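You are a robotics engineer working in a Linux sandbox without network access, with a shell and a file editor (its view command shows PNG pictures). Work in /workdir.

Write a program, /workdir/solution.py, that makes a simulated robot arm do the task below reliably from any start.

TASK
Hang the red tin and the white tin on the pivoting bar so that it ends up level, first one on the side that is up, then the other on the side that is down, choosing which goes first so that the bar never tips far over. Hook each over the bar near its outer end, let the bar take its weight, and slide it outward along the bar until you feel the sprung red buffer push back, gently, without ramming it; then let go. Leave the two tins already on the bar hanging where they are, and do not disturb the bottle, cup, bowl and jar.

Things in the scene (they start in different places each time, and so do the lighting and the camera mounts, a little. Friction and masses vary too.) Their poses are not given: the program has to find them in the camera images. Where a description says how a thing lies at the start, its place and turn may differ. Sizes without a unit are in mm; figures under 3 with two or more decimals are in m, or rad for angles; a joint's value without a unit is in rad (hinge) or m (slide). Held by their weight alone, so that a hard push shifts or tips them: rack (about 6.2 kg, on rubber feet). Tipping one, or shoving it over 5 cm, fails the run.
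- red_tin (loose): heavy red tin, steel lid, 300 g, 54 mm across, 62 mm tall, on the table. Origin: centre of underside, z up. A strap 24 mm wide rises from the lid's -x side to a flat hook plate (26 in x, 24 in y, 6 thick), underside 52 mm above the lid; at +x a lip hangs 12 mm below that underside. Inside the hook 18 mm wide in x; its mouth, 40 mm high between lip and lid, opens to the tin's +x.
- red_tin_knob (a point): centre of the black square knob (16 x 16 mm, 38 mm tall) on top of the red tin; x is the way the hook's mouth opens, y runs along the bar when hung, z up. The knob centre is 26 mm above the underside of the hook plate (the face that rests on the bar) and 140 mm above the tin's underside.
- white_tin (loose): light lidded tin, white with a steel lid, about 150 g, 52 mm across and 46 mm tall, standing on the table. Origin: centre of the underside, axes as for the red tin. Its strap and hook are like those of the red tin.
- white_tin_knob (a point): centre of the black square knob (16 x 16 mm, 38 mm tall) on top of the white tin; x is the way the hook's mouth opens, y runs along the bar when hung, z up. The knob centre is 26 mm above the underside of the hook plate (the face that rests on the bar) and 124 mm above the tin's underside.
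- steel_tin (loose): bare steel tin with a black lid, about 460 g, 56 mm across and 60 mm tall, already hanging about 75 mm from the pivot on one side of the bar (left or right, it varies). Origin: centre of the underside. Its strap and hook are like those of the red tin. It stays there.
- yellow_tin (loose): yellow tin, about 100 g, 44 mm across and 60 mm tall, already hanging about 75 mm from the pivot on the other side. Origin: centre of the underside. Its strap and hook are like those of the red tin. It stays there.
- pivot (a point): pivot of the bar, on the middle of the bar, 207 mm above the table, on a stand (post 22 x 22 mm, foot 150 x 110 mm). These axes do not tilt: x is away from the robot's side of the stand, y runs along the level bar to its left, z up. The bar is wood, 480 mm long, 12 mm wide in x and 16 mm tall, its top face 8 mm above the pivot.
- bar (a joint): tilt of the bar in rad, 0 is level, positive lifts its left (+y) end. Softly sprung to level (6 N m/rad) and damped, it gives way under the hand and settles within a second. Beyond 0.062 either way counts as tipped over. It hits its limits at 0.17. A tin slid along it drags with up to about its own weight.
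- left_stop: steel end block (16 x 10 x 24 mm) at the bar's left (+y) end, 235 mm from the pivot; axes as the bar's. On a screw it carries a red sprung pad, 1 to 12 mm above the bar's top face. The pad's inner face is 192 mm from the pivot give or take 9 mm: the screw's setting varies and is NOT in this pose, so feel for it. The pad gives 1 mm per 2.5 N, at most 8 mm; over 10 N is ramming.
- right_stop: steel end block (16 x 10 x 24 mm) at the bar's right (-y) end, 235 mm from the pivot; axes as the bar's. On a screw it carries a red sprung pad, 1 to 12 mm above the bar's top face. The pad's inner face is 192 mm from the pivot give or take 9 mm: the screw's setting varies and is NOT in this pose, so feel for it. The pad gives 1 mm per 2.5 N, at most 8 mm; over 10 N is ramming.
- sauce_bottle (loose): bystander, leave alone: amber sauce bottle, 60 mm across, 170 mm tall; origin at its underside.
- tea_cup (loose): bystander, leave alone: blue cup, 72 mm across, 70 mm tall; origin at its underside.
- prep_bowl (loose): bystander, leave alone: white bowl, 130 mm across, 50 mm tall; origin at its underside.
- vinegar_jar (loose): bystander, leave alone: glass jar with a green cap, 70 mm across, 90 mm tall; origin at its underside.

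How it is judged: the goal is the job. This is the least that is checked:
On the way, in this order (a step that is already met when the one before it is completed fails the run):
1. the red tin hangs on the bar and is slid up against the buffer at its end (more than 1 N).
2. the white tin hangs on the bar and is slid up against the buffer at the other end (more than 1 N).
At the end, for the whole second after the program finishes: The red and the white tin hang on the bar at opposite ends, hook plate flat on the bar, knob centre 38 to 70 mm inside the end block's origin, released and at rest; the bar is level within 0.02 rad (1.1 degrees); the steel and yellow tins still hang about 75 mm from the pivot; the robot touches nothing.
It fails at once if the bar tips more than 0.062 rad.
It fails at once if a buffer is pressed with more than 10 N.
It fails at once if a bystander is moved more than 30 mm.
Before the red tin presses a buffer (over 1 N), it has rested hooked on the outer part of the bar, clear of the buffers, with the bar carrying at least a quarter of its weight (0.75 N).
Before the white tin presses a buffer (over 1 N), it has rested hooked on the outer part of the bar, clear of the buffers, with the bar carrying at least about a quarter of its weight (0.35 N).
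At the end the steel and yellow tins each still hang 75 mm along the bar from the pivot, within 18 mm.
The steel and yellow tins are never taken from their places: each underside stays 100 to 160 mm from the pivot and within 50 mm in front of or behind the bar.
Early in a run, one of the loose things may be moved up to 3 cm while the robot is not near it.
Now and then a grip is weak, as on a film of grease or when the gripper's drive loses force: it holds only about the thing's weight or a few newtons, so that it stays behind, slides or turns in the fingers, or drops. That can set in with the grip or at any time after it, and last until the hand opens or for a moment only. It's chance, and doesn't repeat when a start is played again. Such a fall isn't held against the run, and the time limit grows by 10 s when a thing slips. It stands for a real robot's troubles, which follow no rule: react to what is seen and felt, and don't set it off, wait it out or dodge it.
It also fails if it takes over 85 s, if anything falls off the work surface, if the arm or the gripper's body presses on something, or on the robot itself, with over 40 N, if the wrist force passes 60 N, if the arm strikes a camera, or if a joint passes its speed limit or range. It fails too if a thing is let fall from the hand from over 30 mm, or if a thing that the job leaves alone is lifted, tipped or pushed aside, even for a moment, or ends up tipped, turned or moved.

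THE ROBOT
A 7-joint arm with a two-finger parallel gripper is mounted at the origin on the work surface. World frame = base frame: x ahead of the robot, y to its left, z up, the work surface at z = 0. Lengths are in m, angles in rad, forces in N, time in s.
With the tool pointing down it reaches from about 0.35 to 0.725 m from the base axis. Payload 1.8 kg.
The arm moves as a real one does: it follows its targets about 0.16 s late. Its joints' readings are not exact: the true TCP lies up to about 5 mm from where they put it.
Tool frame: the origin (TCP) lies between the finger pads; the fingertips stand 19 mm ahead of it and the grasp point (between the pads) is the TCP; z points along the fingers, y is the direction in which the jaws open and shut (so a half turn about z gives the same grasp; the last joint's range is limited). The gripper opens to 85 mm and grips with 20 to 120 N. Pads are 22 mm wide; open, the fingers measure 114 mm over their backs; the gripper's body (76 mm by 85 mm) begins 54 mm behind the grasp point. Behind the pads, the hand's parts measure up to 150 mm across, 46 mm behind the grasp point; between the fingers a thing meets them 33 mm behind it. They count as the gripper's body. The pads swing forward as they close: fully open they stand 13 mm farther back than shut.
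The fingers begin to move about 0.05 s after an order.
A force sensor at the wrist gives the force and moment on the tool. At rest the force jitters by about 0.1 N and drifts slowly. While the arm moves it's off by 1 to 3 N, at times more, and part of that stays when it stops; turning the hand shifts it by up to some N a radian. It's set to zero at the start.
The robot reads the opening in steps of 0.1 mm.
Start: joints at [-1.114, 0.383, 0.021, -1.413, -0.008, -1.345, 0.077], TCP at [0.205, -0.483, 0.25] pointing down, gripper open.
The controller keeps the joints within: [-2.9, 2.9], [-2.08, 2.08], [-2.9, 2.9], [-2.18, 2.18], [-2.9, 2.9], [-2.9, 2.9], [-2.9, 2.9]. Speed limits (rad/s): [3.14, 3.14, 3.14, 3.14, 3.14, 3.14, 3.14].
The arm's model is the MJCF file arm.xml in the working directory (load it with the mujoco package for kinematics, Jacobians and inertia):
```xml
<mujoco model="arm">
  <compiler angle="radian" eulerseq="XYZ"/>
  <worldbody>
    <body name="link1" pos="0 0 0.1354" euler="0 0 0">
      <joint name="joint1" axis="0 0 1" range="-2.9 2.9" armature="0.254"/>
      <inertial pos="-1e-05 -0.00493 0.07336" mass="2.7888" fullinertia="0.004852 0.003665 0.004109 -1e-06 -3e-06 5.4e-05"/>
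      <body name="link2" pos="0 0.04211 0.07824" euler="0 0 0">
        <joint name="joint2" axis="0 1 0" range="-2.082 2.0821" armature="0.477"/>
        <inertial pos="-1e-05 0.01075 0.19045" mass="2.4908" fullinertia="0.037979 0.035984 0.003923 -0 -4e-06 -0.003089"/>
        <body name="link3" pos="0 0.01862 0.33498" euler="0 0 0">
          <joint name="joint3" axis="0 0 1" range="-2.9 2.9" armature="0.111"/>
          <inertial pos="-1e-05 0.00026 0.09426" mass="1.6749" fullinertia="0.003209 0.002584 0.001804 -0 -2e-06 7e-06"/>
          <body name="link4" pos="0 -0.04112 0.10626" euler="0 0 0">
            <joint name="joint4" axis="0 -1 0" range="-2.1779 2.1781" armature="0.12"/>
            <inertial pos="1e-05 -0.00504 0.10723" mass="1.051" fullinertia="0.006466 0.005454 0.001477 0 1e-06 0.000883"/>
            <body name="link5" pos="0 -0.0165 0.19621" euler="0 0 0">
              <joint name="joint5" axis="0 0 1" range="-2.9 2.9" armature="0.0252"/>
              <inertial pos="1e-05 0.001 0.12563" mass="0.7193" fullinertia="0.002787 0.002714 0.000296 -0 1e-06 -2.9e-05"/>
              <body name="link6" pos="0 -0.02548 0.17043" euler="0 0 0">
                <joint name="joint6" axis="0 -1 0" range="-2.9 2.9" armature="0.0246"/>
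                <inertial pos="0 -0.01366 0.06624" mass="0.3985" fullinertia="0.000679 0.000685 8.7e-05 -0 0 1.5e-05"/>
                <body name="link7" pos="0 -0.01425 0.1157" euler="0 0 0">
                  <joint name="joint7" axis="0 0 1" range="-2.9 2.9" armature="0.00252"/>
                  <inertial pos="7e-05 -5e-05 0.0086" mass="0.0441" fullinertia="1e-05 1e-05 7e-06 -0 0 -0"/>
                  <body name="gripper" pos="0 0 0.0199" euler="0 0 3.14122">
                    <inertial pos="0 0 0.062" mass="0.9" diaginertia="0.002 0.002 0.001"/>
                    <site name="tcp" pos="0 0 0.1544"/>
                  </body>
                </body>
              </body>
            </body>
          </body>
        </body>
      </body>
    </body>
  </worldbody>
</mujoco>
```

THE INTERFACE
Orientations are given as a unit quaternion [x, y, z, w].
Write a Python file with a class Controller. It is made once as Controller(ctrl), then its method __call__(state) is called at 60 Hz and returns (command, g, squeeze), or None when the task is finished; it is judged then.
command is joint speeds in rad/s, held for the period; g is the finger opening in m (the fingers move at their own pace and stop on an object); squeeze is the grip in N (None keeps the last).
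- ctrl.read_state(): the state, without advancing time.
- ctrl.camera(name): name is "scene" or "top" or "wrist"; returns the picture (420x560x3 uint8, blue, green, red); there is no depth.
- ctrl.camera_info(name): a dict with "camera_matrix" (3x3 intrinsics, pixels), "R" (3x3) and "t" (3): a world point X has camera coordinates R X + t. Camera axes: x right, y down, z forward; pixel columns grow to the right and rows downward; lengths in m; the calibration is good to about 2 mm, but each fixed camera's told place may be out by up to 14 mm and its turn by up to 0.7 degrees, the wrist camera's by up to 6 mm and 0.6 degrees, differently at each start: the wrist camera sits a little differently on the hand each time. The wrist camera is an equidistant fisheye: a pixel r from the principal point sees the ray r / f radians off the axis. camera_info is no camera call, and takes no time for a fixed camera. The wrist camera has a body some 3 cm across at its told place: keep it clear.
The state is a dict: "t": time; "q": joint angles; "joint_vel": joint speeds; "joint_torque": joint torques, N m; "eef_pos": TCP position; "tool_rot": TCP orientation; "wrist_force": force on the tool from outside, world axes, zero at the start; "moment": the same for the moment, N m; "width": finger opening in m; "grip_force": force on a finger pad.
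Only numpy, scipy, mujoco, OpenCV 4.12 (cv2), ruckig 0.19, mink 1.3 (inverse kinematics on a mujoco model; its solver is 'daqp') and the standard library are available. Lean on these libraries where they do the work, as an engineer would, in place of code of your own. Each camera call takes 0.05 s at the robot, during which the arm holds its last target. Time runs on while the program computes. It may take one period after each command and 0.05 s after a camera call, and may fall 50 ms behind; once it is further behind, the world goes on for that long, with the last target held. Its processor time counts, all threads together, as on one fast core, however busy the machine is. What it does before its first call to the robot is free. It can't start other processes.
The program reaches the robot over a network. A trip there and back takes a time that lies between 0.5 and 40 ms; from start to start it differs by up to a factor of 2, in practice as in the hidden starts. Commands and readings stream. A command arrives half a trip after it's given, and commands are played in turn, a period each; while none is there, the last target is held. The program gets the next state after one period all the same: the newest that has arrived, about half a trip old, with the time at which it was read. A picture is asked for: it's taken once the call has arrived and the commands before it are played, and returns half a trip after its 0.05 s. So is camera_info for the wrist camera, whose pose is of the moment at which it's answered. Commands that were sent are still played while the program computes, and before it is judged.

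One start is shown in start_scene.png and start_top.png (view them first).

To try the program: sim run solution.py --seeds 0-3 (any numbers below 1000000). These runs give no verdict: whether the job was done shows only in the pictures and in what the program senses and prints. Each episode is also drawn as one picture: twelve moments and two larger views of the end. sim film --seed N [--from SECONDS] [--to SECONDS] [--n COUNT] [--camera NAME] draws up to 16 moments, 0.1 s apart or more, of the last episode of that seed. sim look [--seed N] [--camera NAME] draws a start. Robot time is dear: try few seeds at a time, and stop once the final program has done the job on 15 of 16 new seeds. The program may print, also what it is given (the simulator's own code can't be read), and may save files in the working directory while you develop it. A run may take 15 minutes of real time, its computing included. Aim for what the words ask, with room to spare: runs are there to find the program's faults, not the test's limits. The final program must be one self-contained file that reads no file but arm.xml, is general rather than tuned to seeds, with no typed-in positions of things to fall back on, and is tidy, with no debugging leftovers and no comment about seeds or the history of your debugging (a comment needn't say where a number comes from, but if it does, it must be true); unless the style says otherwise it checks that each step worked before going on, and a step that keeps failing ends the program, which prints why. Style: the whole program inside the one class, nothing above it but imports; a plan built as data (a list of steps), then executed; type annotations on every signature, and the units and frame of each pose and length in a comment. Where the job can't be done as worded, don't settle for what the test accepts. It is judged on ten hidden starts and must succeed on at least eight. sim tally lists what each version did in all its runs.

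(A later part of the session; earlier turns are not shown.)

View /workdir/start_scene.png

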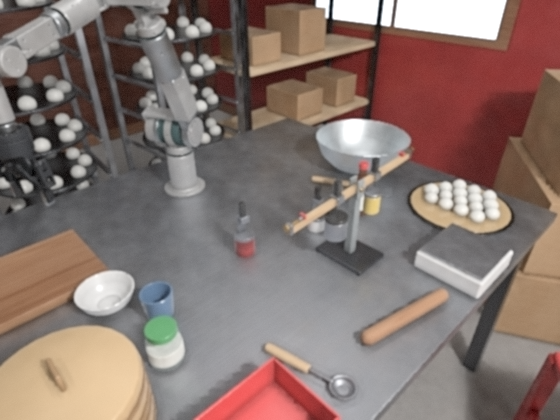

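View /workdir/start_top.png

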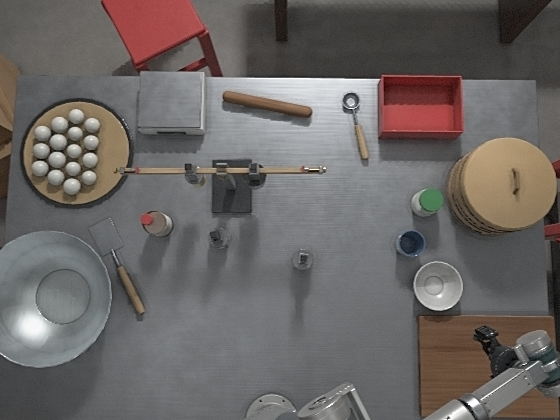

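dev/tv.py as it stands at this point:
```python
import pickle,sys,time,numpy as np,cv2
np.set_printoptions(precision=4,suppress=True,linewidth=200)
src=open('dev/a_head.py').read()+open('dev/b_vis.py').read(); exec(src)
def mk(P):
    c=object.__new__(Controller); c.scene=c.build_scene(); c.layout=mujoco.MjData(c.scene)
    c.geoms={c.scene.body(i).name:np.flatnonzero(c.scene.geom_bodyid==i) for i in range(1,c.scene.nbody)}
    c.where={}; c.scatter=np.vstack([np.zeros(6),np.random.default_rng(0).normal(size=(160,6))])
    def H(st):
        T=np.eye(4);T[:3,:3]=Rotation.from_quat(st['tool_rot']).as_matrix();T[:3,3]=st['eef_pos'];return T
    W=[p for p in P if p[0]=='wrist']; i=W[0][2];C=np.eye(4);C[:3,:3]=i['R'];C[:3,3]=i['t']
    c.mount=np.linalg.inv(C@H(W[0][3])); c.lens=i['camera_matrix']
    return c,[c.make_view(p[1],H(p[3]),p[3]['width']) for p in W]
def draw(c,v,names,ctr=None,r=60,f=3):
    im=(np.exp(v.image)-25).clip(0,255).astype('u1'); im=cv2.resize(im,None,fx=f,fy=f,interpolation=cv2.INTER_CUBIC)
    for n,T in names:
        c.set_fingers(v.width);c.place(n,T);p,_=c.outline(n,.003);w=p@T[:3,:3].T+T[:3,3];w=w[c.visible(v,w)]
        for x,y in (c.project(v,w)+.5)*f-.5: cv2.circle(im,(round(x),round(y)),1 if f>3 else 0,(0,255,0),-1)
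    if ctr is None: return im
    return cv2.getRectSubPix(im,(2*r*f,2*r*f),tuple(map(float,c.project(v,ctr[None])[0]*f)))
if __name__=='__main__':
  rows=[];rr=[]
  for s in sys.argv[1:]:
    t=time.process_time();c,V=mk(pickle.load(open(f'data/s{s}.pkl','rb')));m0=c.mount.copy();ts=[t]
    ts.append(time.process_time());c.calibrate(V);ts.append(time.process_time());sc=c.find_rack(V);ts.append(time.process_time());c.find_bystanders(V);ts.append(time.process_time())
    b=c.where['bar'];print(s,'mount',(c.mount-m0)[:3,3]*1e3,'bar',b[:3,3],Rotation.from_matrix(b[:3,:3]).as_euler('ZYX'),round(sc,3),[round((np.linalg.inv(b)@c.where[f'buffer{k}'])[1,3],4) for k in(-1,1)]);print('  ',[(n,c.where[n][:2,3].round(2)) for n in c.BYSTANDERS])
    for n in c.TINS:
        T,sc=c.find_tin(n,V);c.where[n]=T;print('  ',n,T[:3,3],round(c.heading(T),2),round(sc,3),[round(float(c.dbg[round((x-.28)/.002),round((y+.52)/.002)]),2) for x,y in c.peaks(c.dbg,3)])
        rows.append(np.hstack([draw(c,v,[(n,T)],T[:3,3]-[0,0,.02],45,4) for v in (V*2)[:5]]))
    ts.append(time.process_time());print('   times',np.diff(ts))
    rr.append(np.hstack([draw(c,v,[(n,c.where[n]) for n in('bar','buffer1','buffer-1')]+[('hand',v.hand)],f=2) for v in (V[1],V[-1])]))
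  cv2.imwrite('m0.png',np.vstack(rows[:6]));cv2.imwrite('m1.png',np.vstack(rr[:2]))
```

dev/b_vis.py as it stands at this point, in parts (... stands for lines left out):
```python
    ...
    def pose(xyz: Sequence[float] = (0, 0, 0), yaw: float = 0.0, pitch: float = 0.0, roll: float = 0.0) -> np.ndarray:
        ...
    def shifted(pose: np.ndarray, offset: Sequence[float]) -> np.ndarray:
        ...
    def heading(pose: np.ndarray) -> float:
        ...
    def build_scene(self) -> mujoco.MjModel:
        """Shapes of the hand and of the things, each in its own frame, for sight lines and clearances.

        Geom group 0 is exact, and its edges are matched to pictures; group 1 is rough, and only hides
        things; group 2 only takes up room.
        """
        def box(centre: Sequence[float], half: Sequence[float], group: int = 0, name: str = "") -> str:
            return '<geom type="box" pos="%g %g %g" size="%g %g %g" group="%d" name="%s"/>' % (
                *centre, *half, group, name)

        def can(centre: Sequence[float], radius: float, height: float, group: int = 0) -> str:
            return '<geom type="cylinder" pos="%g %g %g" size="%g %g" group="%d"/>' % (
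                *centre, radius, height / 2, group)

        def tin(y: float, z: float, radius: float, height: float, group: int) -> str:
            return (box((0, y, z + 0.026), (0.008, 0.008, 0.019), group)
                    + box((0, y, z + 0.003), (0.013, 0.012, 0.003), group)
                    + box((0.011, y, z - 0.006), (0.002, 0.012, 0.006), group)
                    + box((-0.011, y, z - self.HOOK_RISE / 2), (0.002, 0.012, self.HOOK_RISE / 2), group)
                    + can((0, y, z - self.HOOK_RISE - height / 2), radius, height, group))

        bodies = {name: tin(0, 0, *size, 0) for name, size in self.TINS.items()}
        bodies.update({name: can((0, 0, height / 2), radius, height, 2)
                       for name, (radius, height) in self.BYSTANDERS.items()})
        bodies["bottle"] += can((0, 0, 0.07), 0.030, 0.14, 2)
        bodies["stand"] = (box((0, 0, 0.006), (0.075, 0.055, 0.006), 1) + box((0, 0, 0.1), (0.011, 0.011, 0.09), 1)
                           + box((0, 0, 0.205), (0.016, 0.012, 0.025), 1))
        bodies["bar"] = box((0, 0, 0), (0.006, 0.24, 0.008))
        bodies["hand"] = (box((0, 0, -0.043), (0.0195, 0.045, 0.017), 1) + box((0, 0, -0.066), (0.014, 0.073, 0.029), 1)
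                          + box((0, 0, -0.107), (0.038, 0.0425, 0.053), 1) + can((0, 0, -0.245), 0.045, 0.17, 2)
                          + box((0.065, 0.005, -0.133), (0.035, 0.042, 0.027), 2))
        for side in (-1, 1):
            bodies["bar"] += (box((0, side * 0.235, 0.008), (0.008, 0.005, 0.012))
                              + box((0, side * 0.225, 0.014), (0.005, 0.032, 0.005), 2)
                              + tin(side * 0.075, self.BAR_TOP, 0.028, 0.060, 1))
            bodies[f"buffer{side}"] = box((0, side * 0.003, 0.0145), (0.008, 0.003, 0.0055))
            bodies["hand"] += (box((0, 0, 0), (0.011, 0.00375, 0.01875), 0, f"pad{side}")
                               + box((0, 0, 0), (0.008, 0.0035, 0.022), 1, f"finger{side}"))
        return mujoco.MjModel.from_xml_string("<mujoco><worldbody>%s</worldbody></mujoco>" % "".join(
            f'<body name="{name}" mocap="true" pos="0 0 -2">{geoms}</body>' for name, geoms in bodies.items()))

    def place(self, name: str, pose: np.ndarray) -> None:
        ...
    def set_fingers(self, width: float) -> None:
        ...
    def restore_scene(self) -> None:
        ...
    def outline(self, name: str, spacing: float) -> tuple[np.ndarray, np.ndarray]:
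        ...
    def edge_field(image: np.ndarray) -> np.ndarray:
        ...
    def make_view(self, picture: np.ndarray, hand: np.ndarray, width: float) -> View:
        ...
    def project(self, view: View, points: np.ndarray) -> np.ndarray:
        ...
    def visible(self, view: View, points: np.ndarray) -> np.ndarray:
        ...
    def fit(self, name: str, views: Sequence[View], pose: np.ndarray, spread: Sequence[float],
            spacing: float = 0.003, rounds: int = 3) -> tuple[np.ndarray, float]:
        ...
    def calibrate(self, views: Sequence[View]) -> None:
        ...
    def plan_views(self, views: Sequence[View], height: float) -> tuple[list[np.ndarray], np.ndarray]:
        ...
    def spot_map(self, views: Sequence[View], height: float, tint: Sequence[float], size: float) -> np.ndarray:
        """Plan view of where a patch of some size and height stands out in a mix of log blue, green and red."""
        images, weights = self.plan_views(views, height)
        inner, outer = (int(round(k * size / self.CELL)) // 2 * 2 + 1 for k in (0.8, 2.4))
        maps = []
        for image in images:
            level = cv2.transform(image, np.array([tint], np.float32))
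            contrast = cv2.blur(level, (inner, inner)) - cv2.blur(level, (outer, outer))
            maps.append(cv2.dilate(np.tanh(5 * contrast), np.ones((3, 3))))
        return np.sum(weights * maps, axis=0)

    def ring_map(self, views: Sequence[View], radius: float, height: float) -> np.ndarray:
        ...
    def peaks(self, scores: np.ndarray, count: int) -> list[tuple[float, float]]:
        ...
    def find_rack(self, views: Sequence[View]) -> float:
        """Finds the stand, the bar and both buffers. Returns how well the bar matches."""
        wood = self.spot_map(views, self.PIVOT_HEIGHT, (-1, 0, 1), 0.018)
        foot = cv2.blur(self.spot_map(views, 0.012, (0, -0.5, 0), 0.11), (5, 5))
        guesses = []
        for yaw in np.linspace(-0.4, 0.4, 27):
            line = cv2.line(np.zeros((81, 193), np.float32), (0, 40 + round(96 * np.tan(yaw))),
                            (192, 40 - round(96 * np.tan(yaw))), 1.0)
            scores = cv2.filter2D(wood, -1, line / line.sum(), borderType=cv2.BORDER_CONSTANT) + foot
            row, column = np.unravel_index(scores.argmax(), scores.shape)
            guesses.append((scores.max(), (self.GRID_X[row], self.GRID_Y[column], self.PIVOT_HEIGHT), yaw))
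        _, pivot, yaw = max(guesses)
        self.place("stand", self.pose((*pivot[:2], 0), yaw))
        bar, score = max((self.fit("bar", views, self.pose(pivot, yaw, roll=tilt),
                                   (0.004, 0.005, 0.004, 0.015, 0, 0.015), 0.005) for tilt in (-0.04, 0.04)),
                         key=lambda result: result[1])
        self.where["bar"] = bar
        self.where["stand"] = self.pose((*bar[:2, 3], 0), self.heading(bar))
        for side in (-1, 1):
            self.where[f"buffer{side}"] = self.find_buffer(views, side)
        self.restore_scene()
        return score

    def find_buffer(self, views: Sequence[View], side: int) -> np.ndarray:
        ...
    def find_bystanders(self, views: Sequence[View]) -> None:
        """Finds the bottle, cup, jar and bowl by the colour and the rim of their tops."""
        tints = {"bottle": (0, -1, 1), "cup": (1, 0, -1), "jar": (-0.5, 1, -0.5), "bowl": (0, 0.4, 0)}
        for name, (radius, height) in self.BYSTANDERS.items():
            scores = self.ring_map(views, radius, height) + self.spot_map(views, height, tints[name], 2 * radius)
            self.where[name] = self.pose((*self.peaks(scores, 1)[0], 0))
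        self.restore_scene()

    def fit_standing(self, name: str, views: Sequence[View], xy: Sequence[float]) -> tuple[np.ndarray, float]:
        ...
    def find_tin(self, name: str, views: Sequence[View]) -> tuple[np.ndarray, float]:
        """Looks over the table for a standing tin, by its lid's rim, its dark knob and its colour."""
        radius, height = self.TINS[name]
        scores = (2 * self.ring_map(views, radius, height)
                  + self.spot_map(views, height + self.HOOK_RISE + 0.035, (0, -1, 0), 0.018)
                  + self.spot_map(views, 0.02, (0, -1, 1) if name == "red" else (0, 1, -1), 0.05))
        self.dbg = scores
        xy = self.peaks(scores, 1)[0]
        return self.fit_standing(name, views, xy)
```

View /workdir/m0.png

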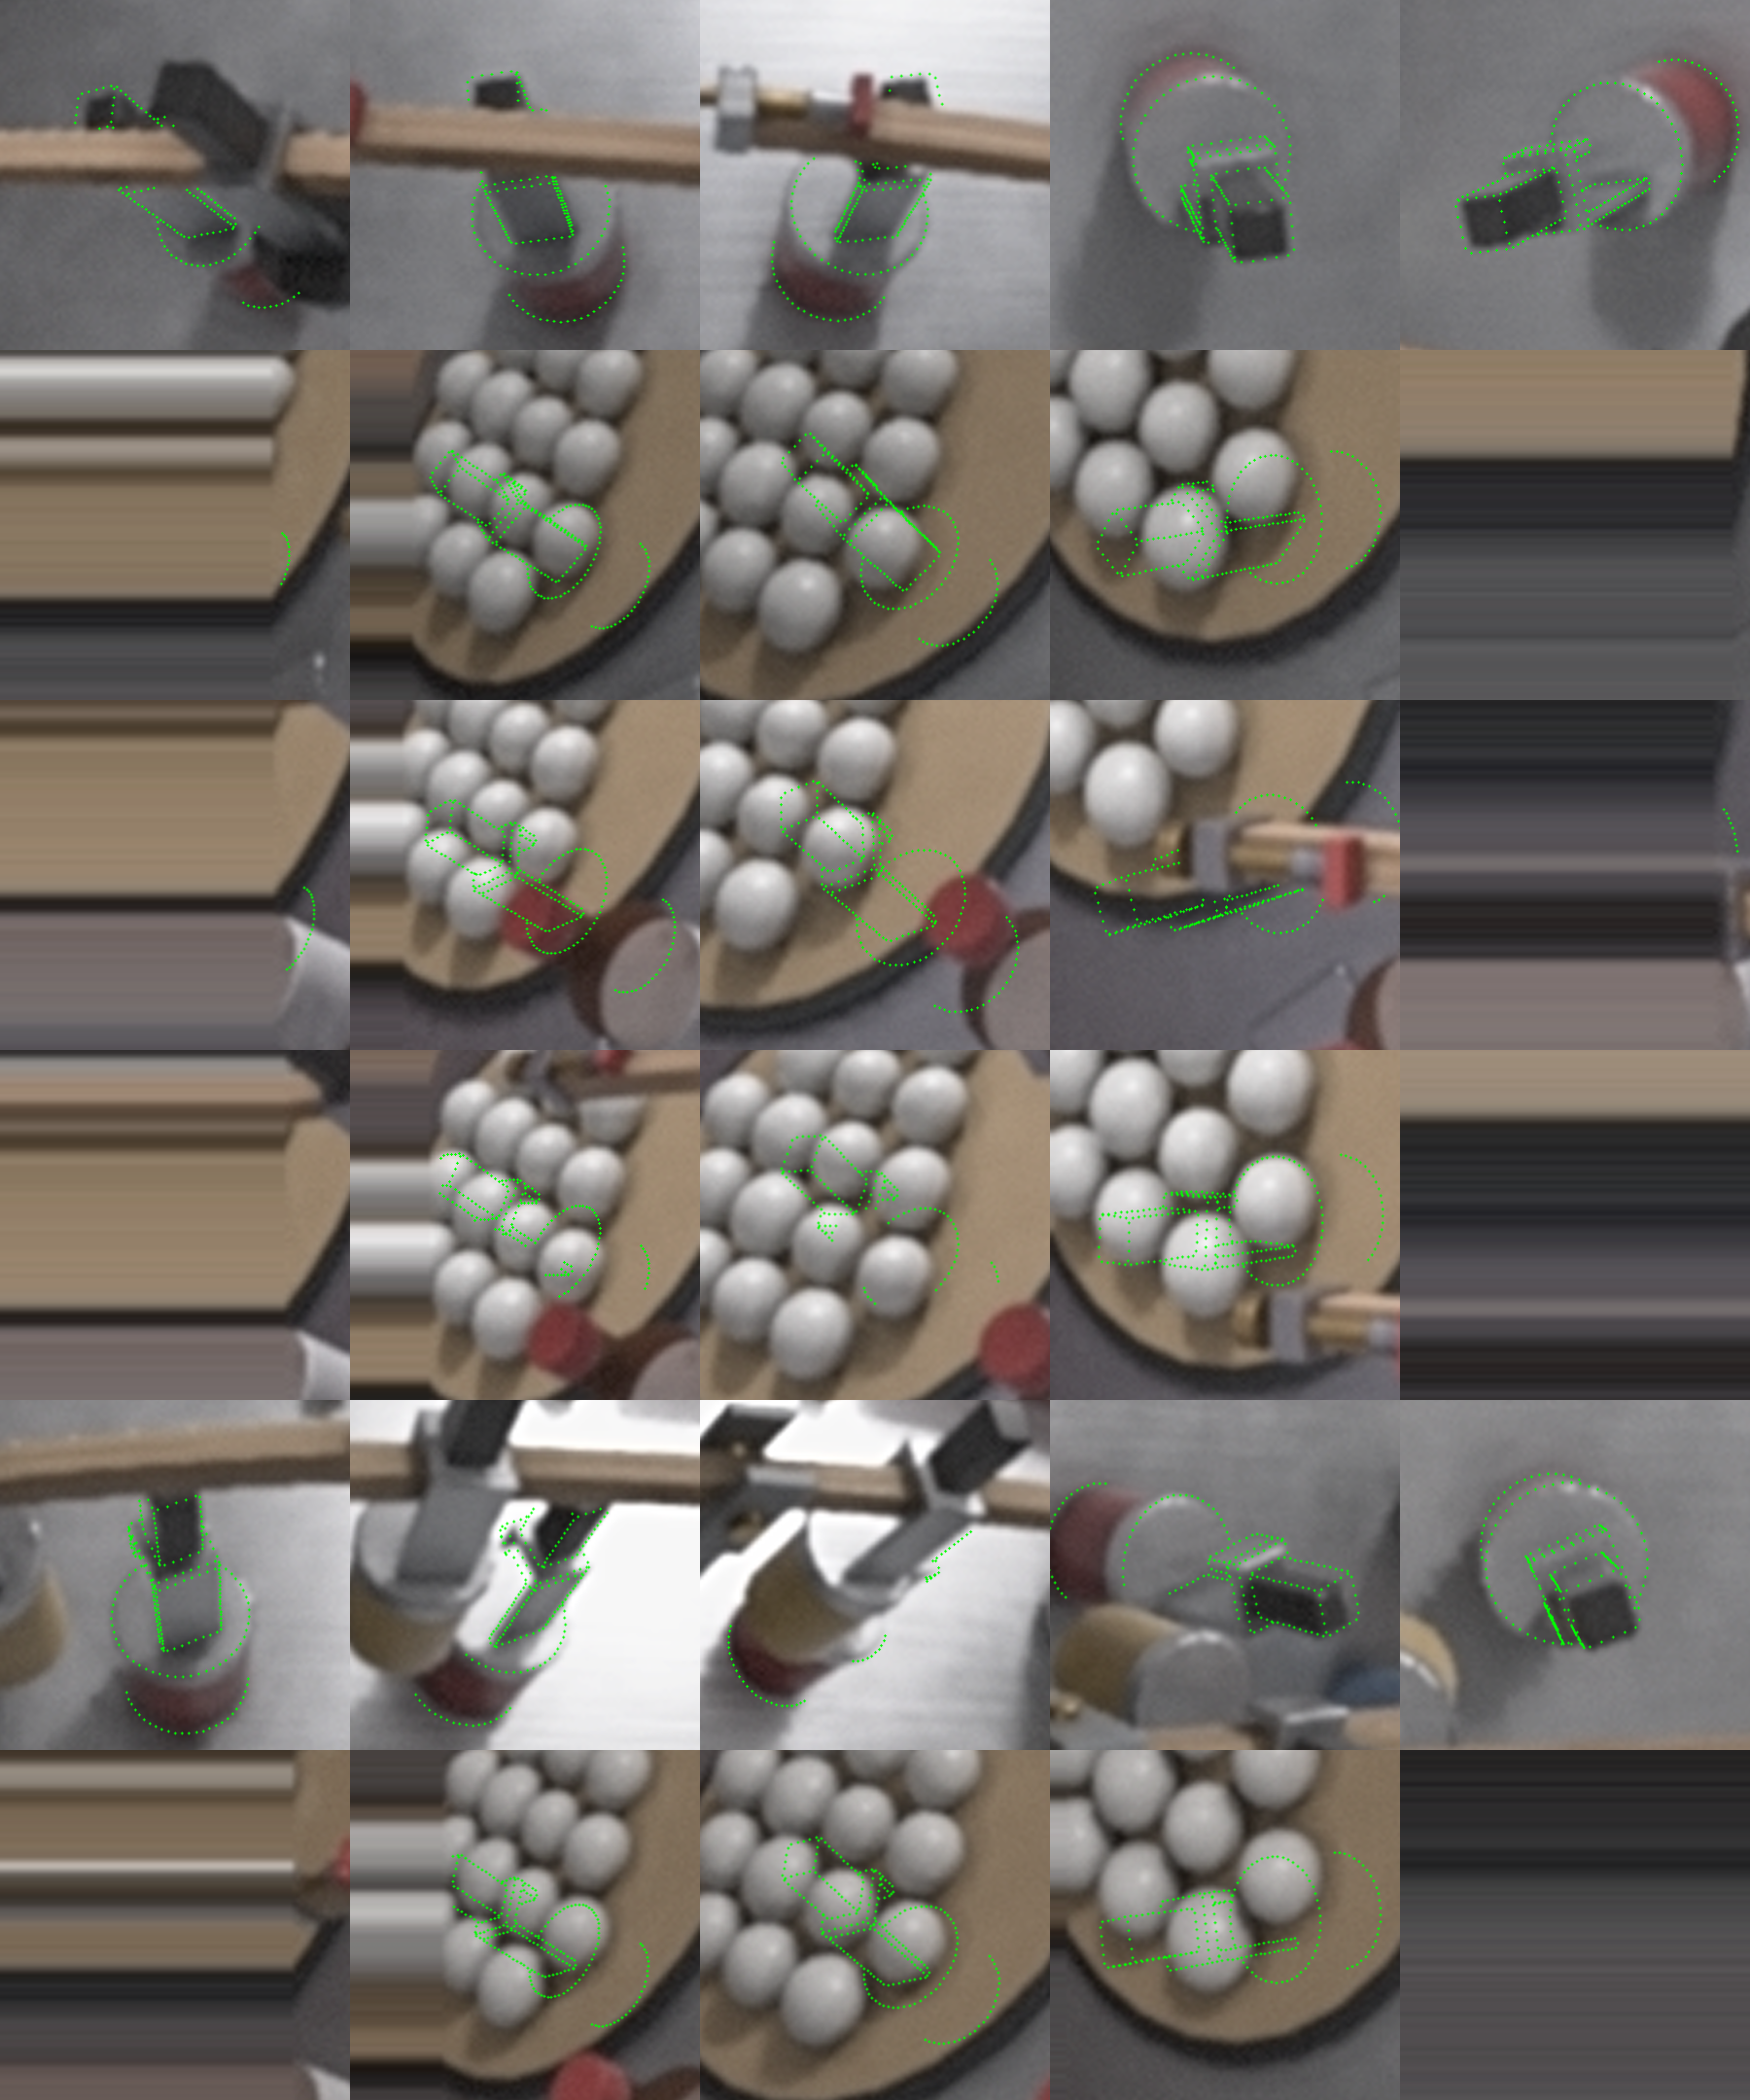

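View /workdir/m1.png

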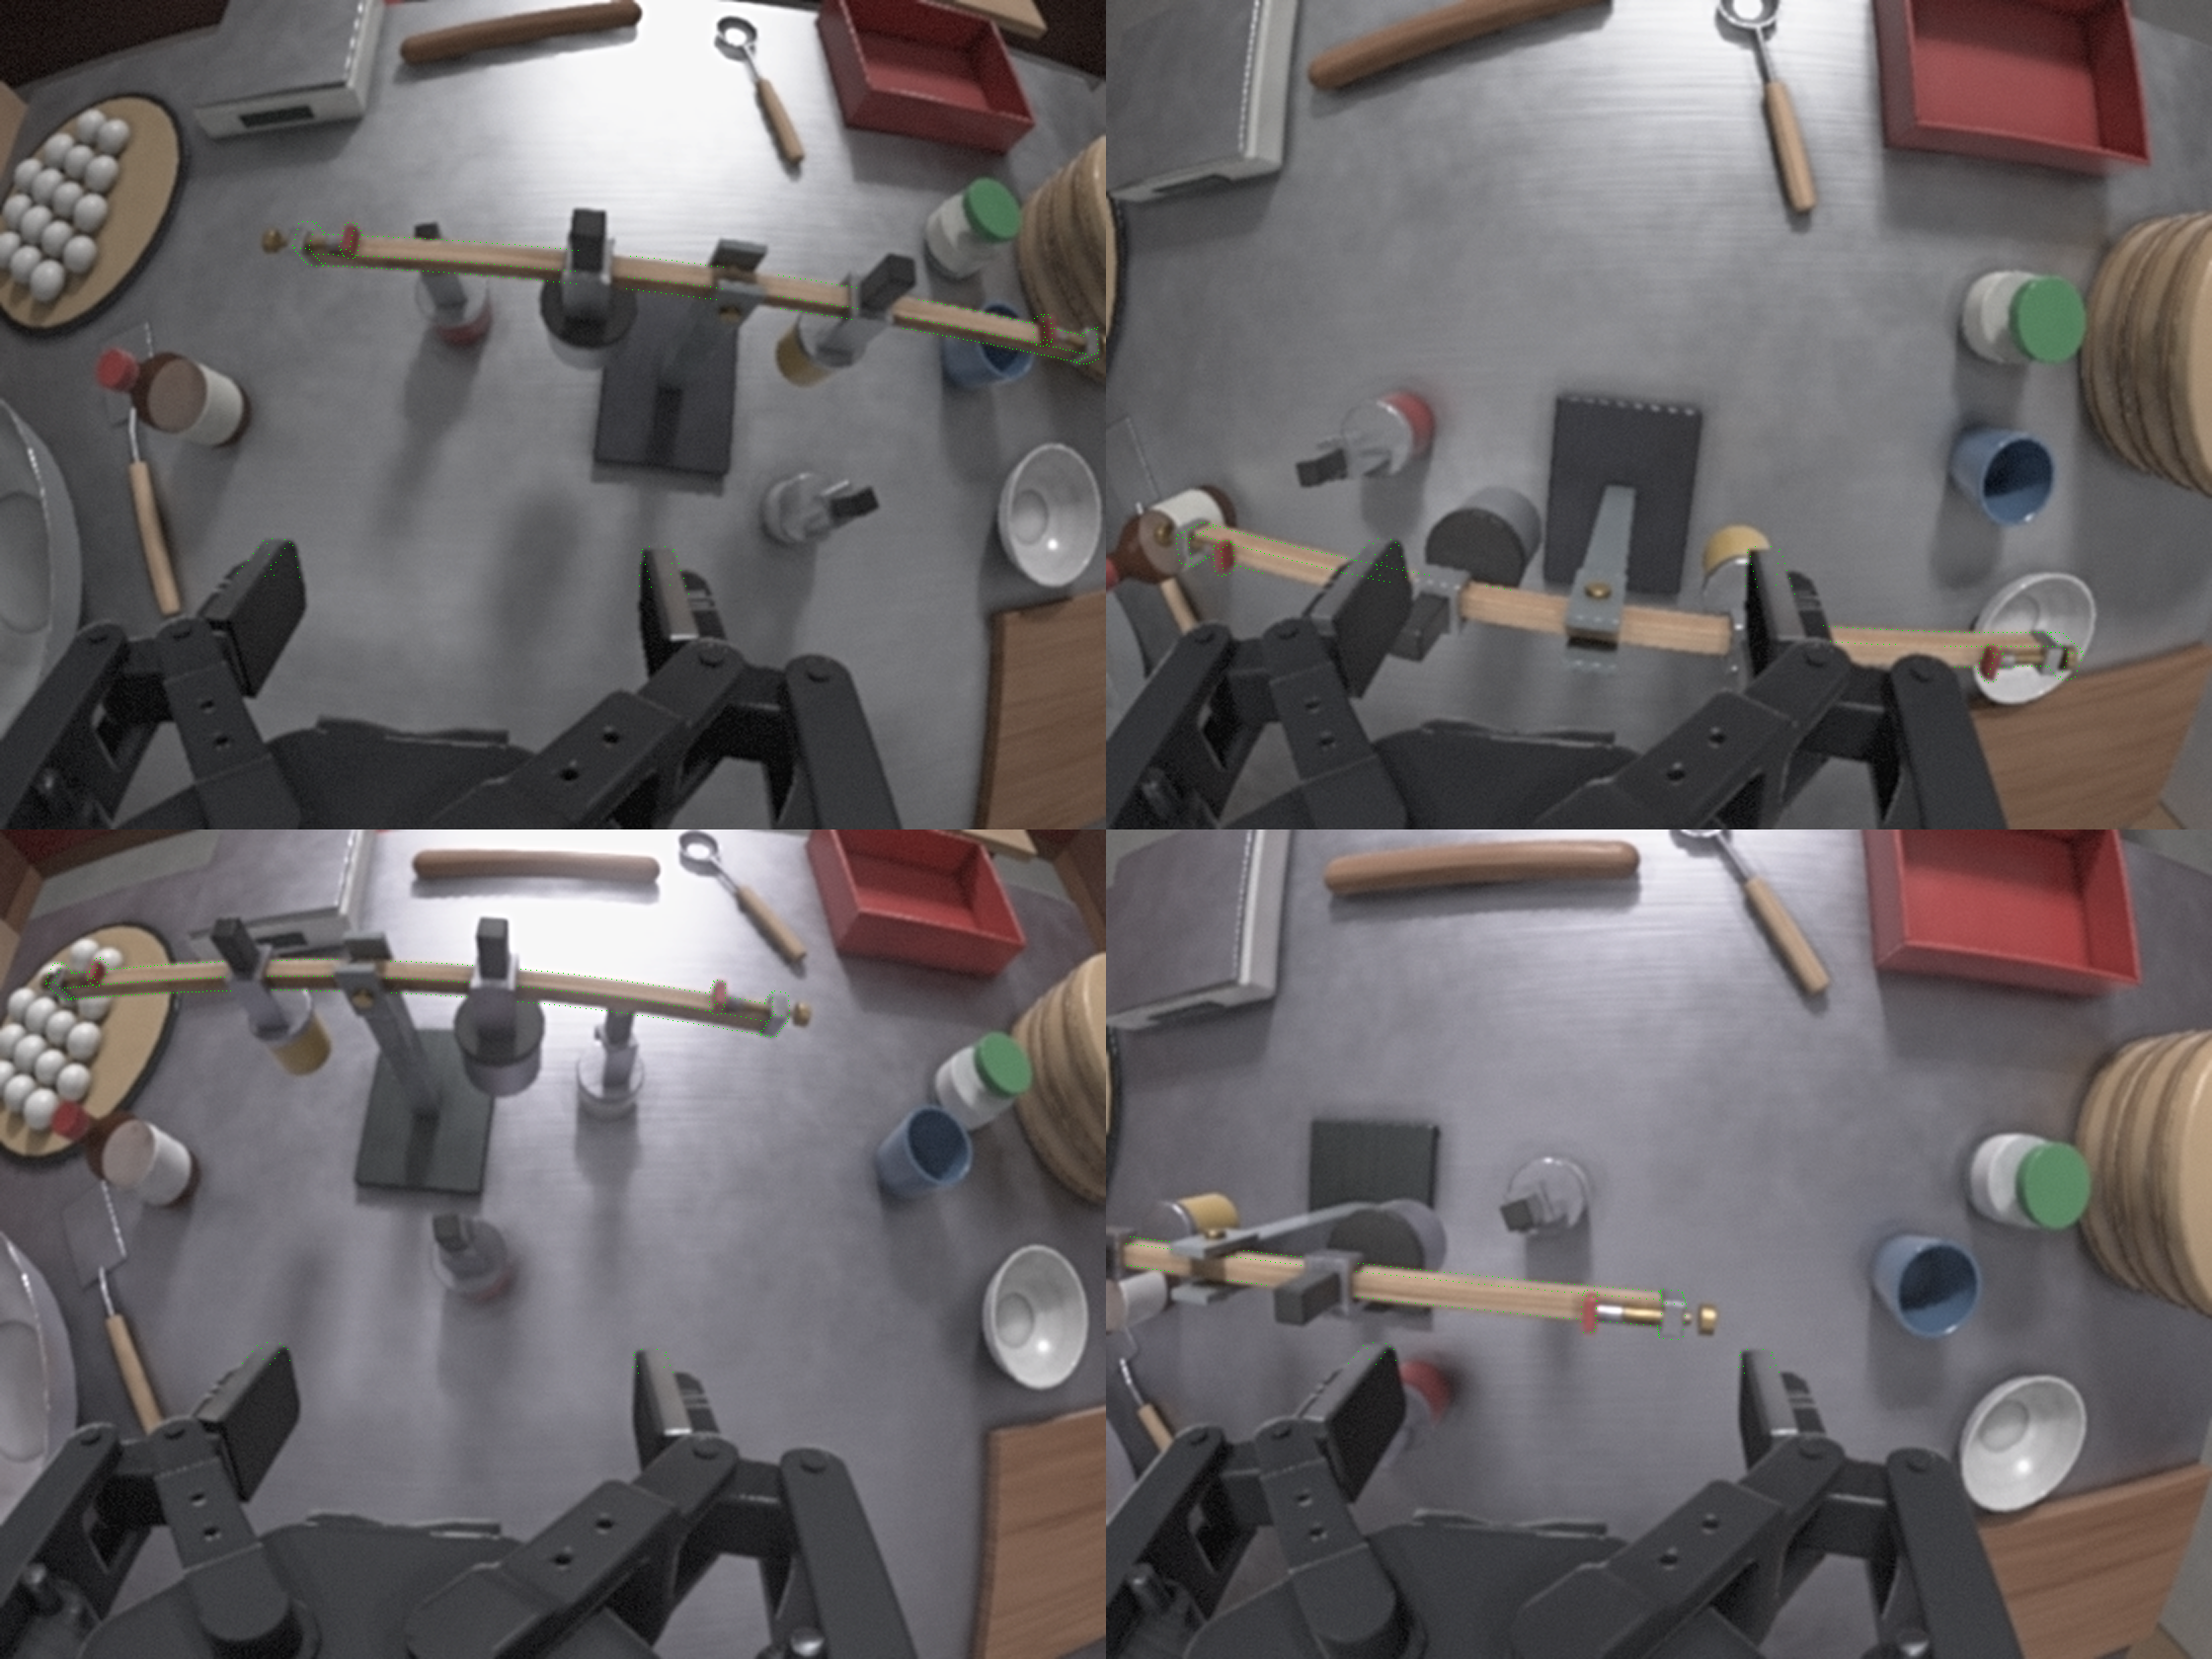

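```bash
cd /workdir; python - <<'E'
s=open('dev/b_vis.py').read()
def rep(a,b):
    global s
    assert s.count(a)==1,a
    s=s.replace(a,b)
rep('''(box((0, 0, -0.043), (0.0195, 0.045, 0.017), 1) + box((0, 0, -0.066), (0.014, 0.073, 0.029), 1)
                          + box((0, 0, -0.107), (0.038, 0.0425, 0.053), 1) + can((0, 0, -0.245), 0.045, 0.17, 2)
''','''(box((0, 0, -0.046), (0.0195, 0.045, 0.014), 2) + box((0, 0, -0.066), (0.014, 0.073, 0.029), 1)
                          + box((0, 0, -0.107), (0.038, 0.0425, 0.053), 2) + can((0, 0, -0.245), 0.045, 0.17, 2)
''')
rep('''(box((0, 0, 0), (0.011, 0.00375, 0.01875), 0, f"pad{side}")
                               + box((0, 0, 0), (0.008, 0.0035, 0.022), 1, f"finger{side}"))''','''(box((0, side * 0.046, 0), (0.011, 0.00375, 0.01875), 0, f"pad{side}")
                               + box((0, side * 0.054, 0), (0.008, 0.0035, 0.022), 1, f"finger{side}"))''')
rep("np.tanh(5 * contrast)","np.tanh(3 * contrast)")
rep('''        self.where["bar"] = bar
''','''        bar, _ = self.fit("bar", views, bar, (0, 0.006, 0, 0, 0, 0), rounds=1)
        bar, score = self.fit("bar", views, bar, (0.001, 0.001, 0.001, 0.005, 0, 0.005), 0.004, 2)
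        self.where["bar"] = bar
''')
rep("bar, score = max(","bar, _ = max(")
rep('''(0.004, 0.005, 0.004, 0.015, 0, 0.015), 0.005) for tilt in (-0.04, 0.04)),
                         key''','''(0.004, 0, 0.004, 0.015, 0, 0.015), 0.01, 2) for tilt in (-0.04, 0.04)),
                     key''')
rep('''by the colour and the rim of their tops."""''','''by the colour of their tops, the bowl by its rim too."""''')
rep('"cup": (1, 0, -1)','"cup": (1, -0.7, -0.3)')
rep('''            scores = self.ring_map(views, radius, height) + self.spot_map(views, height, tints[name], 2 * radius)
''','''            scores = self.spot_map(views, height, tints[name], 2 * radius)
            if name == "bowl":
                scores += 2 * self.ring_map(views, radius, height)
''')
a=s.index("        scores = (2 * self.ring_map(views, radius, height)\n")
s=s[:a]+'''        knob = self.spot_map(views, height + self.HOOK_RISE + 0.035, (0, 0, -1), 0.018)
        scores = 2 * self.ring_map(views, radius, height) + knob
        self.dbg = scores
        candidates = []
        for xy in self.peaks(scores, 12):
            start = self.pose((*xy, height + self.HOOK_RISE))
            pose, score = self.fit(name, views, start, (0.002, 0.002, 0.002, 0, 0, 0.25), 0.008, 1)
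            if (self.redness(name, views, pose) > 0.12) == (name == "red"):
                candidates.append((score, *pose[:2, 3]))
            print('      ',np.round(xy,3),round(score,3),round(self.redness(name, views, pose),2))
        if not candidates:
            return np.eye(4), 0.0
        return self.fit_standing(name, views, max(candidates)[1:])

    def redness(self, name: str, views: Sequence[View], pose: np.ndarray) -> float:
        """Log of red over green on the visible wall of a tin at a hook pose."""
        radius, height = self.TINS[name]
        angle = np.linspace(0, 2 * np.pi, 24, endpoint=False)
        outward = np.c_[np.cos(angle), np.sin(angle), 0 * angle] @ pose[:3, :3].T
        points = pose[:3, 3] - (self.HOOK_RISE + 0.55 * height) * pose[:3, 2] + radius * outward
        samples = []
        for view in views:
            sight = (view.hand @ self.mount)[:3, 3] - points
            facing = np.sum(sight * outward, axis=1) > 0.2 * np.linalg.norm(sight, axis=1)
            columns, rows = self.project(view, points[facing & self.visible(view, points)]).round().astype(int).T
            samples.extend(view.image[rows, columns] @ (0, -1, 1))
        return float(np.median(samples)) if samples else 0.0

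'''
open('dev/b_vis.py','w').write(s)
E
sed -i 's/^np.set_printoptions/cv2.setNumThreads(1);np.set_printoptions/' dev/tv.py
OMP_NUM_THREADS=1 python dev/tv.py 11 4 30 15 18 27 21 39 41 | awk '/^      /{ if ($(NF-1)<0.1) next } {print}'
```

```text
11 mount [ 4.9705 -1.1463 -1.2267] bar [ 0.5016 -0.0787  0.2077] [-0.1272 -0.0002 -0.0426] 0.405 [np.float64(-0.193), np.float64(0.197)]
   [('bottle', array([0.47, 0.31])), ('cup', array([ 0.49, -0.37])), ('jar', array([ 0.64, -0.38])), ('bowl', array([ 0.37, -0.44]))]
       [0.56  0.092] 0.249 0.22
       [ 0.388 -0.172] 0.134 0.0
       [ 0.654 -0.402] 0.11 0.0
       [0.65  0.528] 0.12 0.02
   red [0.5585 0.0919 0.1136] 0.13 0.234 [1.24, 0.96, 0.87]
       [0.63  0.492] 0.11 0.12
       [ 0.386 -0.178] 0.166 0.0
       [0.566 0.096] 0.126 0.19
       [0.65  0.532] 0.104 0.02
   white [ 0.3898 -0.1814  0.1011] 0.42 0.223 [1.05, 0.96, 0.96]
   times [0.0546 0.0173 0.3471 0.2198 0.8616]
4 mount [-0.564   0.4928 -3.967 ] bar [0.5862 0.1172 0.2079] [-0.1074 -0.0006  0.043 ] 0.421 [np.float64(-0.196), np.float64(0.192)]
   [('bottle', array([0.53, 0.37])), ('cup', array([ 0.54, -0.31])), ('jar', array([ 0.61, -0.39])), ('bowl', array([ 0.39, -0.43]))]
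       [ 0.548 -0.314] 0.117 -0.06
       [ 0.596 -0.03 ] 0.125 0.02
       [0.638 0.53 ] 0.113 0.03
   red [0.6639 0.4894 0.1111] 0.08 0.085 [1.0, 0.96, 0.96]
       [ 0.596 -0.032] 0.169 0.02
   white [ 0.6004 -0.035   0.0982] 0.29 0.203 [1.1, 1.03, 0.94]
   times [0.0515 0.0204 0.3252 0.2321 0.8832]
30 mount [ 3.1054  0.2845 -0.1622] bar [ 0.5602 -0.0109  0.2084] [ 0.0329  0.0001 -0.037 ] 0.404 [np.float64(-0.195), np.float64(0.186)]
   [('bottle', array([0.5 , 0.35])), ('cup', array([ 0.5 , -0.32])), ('jar', array([ 0.61, -0.37])), ('bowl', array([ 0.4 , -0.42]))]
       [ 0.59  -0.148] 0.24 0.24
       [0.622 0.488] 0.1 0.12
       [ 0.516 -0.324] 0.117 -0.07
   red [ 0.5924 -0.1496  0.1145] 0.39 0.242 [1.02, 0.97, 0.87]
       [ 0.59 -0.15] 0.209 0.15
       [0.632 0.504] 0.13 0.12
       [0.406 0.194] 0.225 0.02
   white [0.4023 0.1945 0.0972] 0.15 0.225 [1.14, 1.11, 1.02]
   times [0.0506 0.0203 0.3457 0.2338 0.8587]
15 mount [-0.1819  5.7567  3.1551] bar [0.5345 0.0819 0.2085] [-0.12    0.0001 -0.0424] 0.387 [np.float64(-0.193), np.float64(0.187)]
   [('bottle', array([0.51, 0.37])), ('cup', array([ 0.55, -0.32])), ('jar', array([ 0.65, -0.37])), ('bowl', array([ 0.38, -0.42]))]
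       [ 0.44 -0.08] 0.246 0.18
       [ 0.444 -0.138] 0.135 0.01
       [0.606 0.528] 0.122 0.1
   red [ 0.4395 -0.0819  0.1118] -0.22 0.242 [1.27, 1.07, 0.96]
       [ 0.44  -0.082] 0.145 0.15
       [ 0.444 -0.142] 0.202 0.01
       [0.626 0.5  ] 0.116 0.1
   white [ 0.4426 -0.1451  0.0957] -0.17 0.21 [1.17, 1.17, 1.01]
   times [0.048  0.018  0.3583 0.2336 0.8664]
18 mount [ 3.243  -0.6525  5.306 ] bar [ 0.6635 -0.0392  0.2083] [-0.1126 -0.0008 -0.0398] 0.467 [np.float64(-0.193), np.float64(0.198)]
   [('bottle', array([0.58, 0.32])), ('cup', array([ 0.5 , -0.35])), ('jar', array([ 0.66, -0.4 ])), ('bowl', array([ 0.37, -0.39]))]
       [0.536 0.08 ] 0.22 0.17
       [ 0.552 -0.118] 0.13 0.0
       [ 0.498 -0.356] 0.115 -0.08
       [0.612 0.53 ] 0.132 0.12
   red [0.5353 0.0814 0.1115] -0.06 0.207 [1.1, 0.95, 0.92]
       [ 0.548 -0.122] 0.174 0.0
       [0.632 0.498] 0.113 0.12
       [0.536 0.082] 0.118 0.25
       [0.616 0.534] 0.112 0.11
   white [ 0.5527 -0.1232  0.0941] -0.5 0.223 [1.22, 1.15, 1.06]
   times [0.0452 0.0166 0.3598 0.2327 0.91  ]
27 mount [ 1.2618 -2.6592 -2.5807] bar [ 0.5645 -0.1014  0.2108] [-0.0416 -0.0009  0.0312] 0.412 [np.float64(-0.184), np.float64(0.182)]
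   [('bottle', array([0.53, 0.34])), ('cup', array([ 0.49, -0.36])), ('jar', array([ 0.65, -0.39])), ('bowl', array([ 0.38, -0.41]))]
       [0.578 0.176] 0.165 0.24
       [0.648 0.532] 0.114 0.02
       [0.492 0.032] 0.122 -0.01
   red [0.5838 0.1747 0.1127] 0.43 0.199 [1.03, 0.94, 0.92]
       [0.492 0.028] 0.209 -0.01
   white [0.4924 0.0314 0.0981] 0.14 0.196 [1.12, 0.97, 0.97]
   times [0.044  0.0186 0.3593 0.2469 1.0172]
21 mount [-0.6594  0.4688  1.5314] bar [0.5871 0.046  0.209 ] [-0.1066 -0.0006 -0.0396] 0.481 [np.float64(-0.191), np.float64(0.191)]
   [('bottle', array([0.52, 0.35])), ('cup', array([ 0.5 , -0.34])), ('jar', array([ 0.6, -0.4])), ('bowl', array([ 0.35, -0.39]))]
       [ 0.472 -0.076] 0.26 0.2
       [0.654 0.016] 0.145 -0.01
       [0.656 0.106] 0.17 -0.01
   red [ 0.4719 -0.0768  0.1144] -1.77 0.245 [1.26, 1.07, 0.99]
       [ 0.476 -0.08 ] 0.183 0.28
       [0.492 0.242] 0.108 0.01
       [0.636 0.016] 0.115 -0.01
       [0.676 0.5  ] 0.113 0.11
       [0.628 0.498] 0.156 0.11
   white [0.628  0.4992 0.0942] 1.15 0.143 [1.24, 1.04, 1.01]
   times [0.0283 0.0204 0.3421 0.1545 0.7354]
39 mount [-1.9947 -2.0323  1.0979] bar [0.5828 0.1162 0.2059] [-0.0065 -0.0009  0.0201] 0.43 [np.float64(-0.198), np.float64(0.2)]
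   [('bottle', array([0.45, 0.32])), ('cup', array([ 0.56, -0.31])), ('jar', array([ 0.65, -0.34])), ('bowl', array([ 0.38, -0.42]))]
       [0.61  0.052] 0.111 -0.02
       [0.418 0.148] 0.122 -0.01
       [ 0.572 -0.324] 0.115 -0.09
       [0.642 0.208] 0.223 -0.02
       [0.616 0.488] 0.122 0.11
   red [0. 0. 0.] 0.0 0.0 [1.01, 0.97, 0.96]
       [0.416 0.148] 0.115 -0.01
       [ 0.61  -0.164] 0.135 0.22
       [0.624 0.096] 0.121 -0.03
       [0.624 0.502] 0.168 0.11
       [0.654 0.212] 0.135 -0.02
   white [0.6237 0.5024 0.0941] 1.19 0.153 [1.16, 1.14, 0.97]
   times [0.0319 0.0216 0.3468 0.1543 0.6367]
41 mount [-3.369   0.891   5.0811] bar [0.5929 0.123  0.2026] [ 0.1154 -0.0003 -0.0219] 0.422 [np.float64(-0.192), np.float64(0.209)]
   [('bottle', array([0.51, 0.38])), ('cup', array([ 0.49, -0.31])), ('jar', array([ 0.64, -0.36])), ('bowl', array([ 0.38, -0.38]))]
       [0.574 0.214] 0.112 0.01
       [0.55  0.004] 0.104 0.02
       [ 0.486 -0.298] 0.127 -0.06
       [0.646 0.218] 0.2 0.01
       [0.656 0.156] 0.119 -0.01
       [0.604 0.22 ] 0.143 0.01
   red [0.617  0.4885 0.1074] 1.19 0.096 [1.04, 0.96, 0.94]
       [ 0.554 -0.002] 0.205 0.02
       [0.626 0.496] 0.126 0.12
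       [0.656 0.22 ] 0.195 0.01
   white [ 0.5566 -0.0002  0.0933] -0.43 0.229 [1.15, 1.05, 1.02]
   times [0.0329 0.0211 0.3413 0.1525 0.728 ]
```

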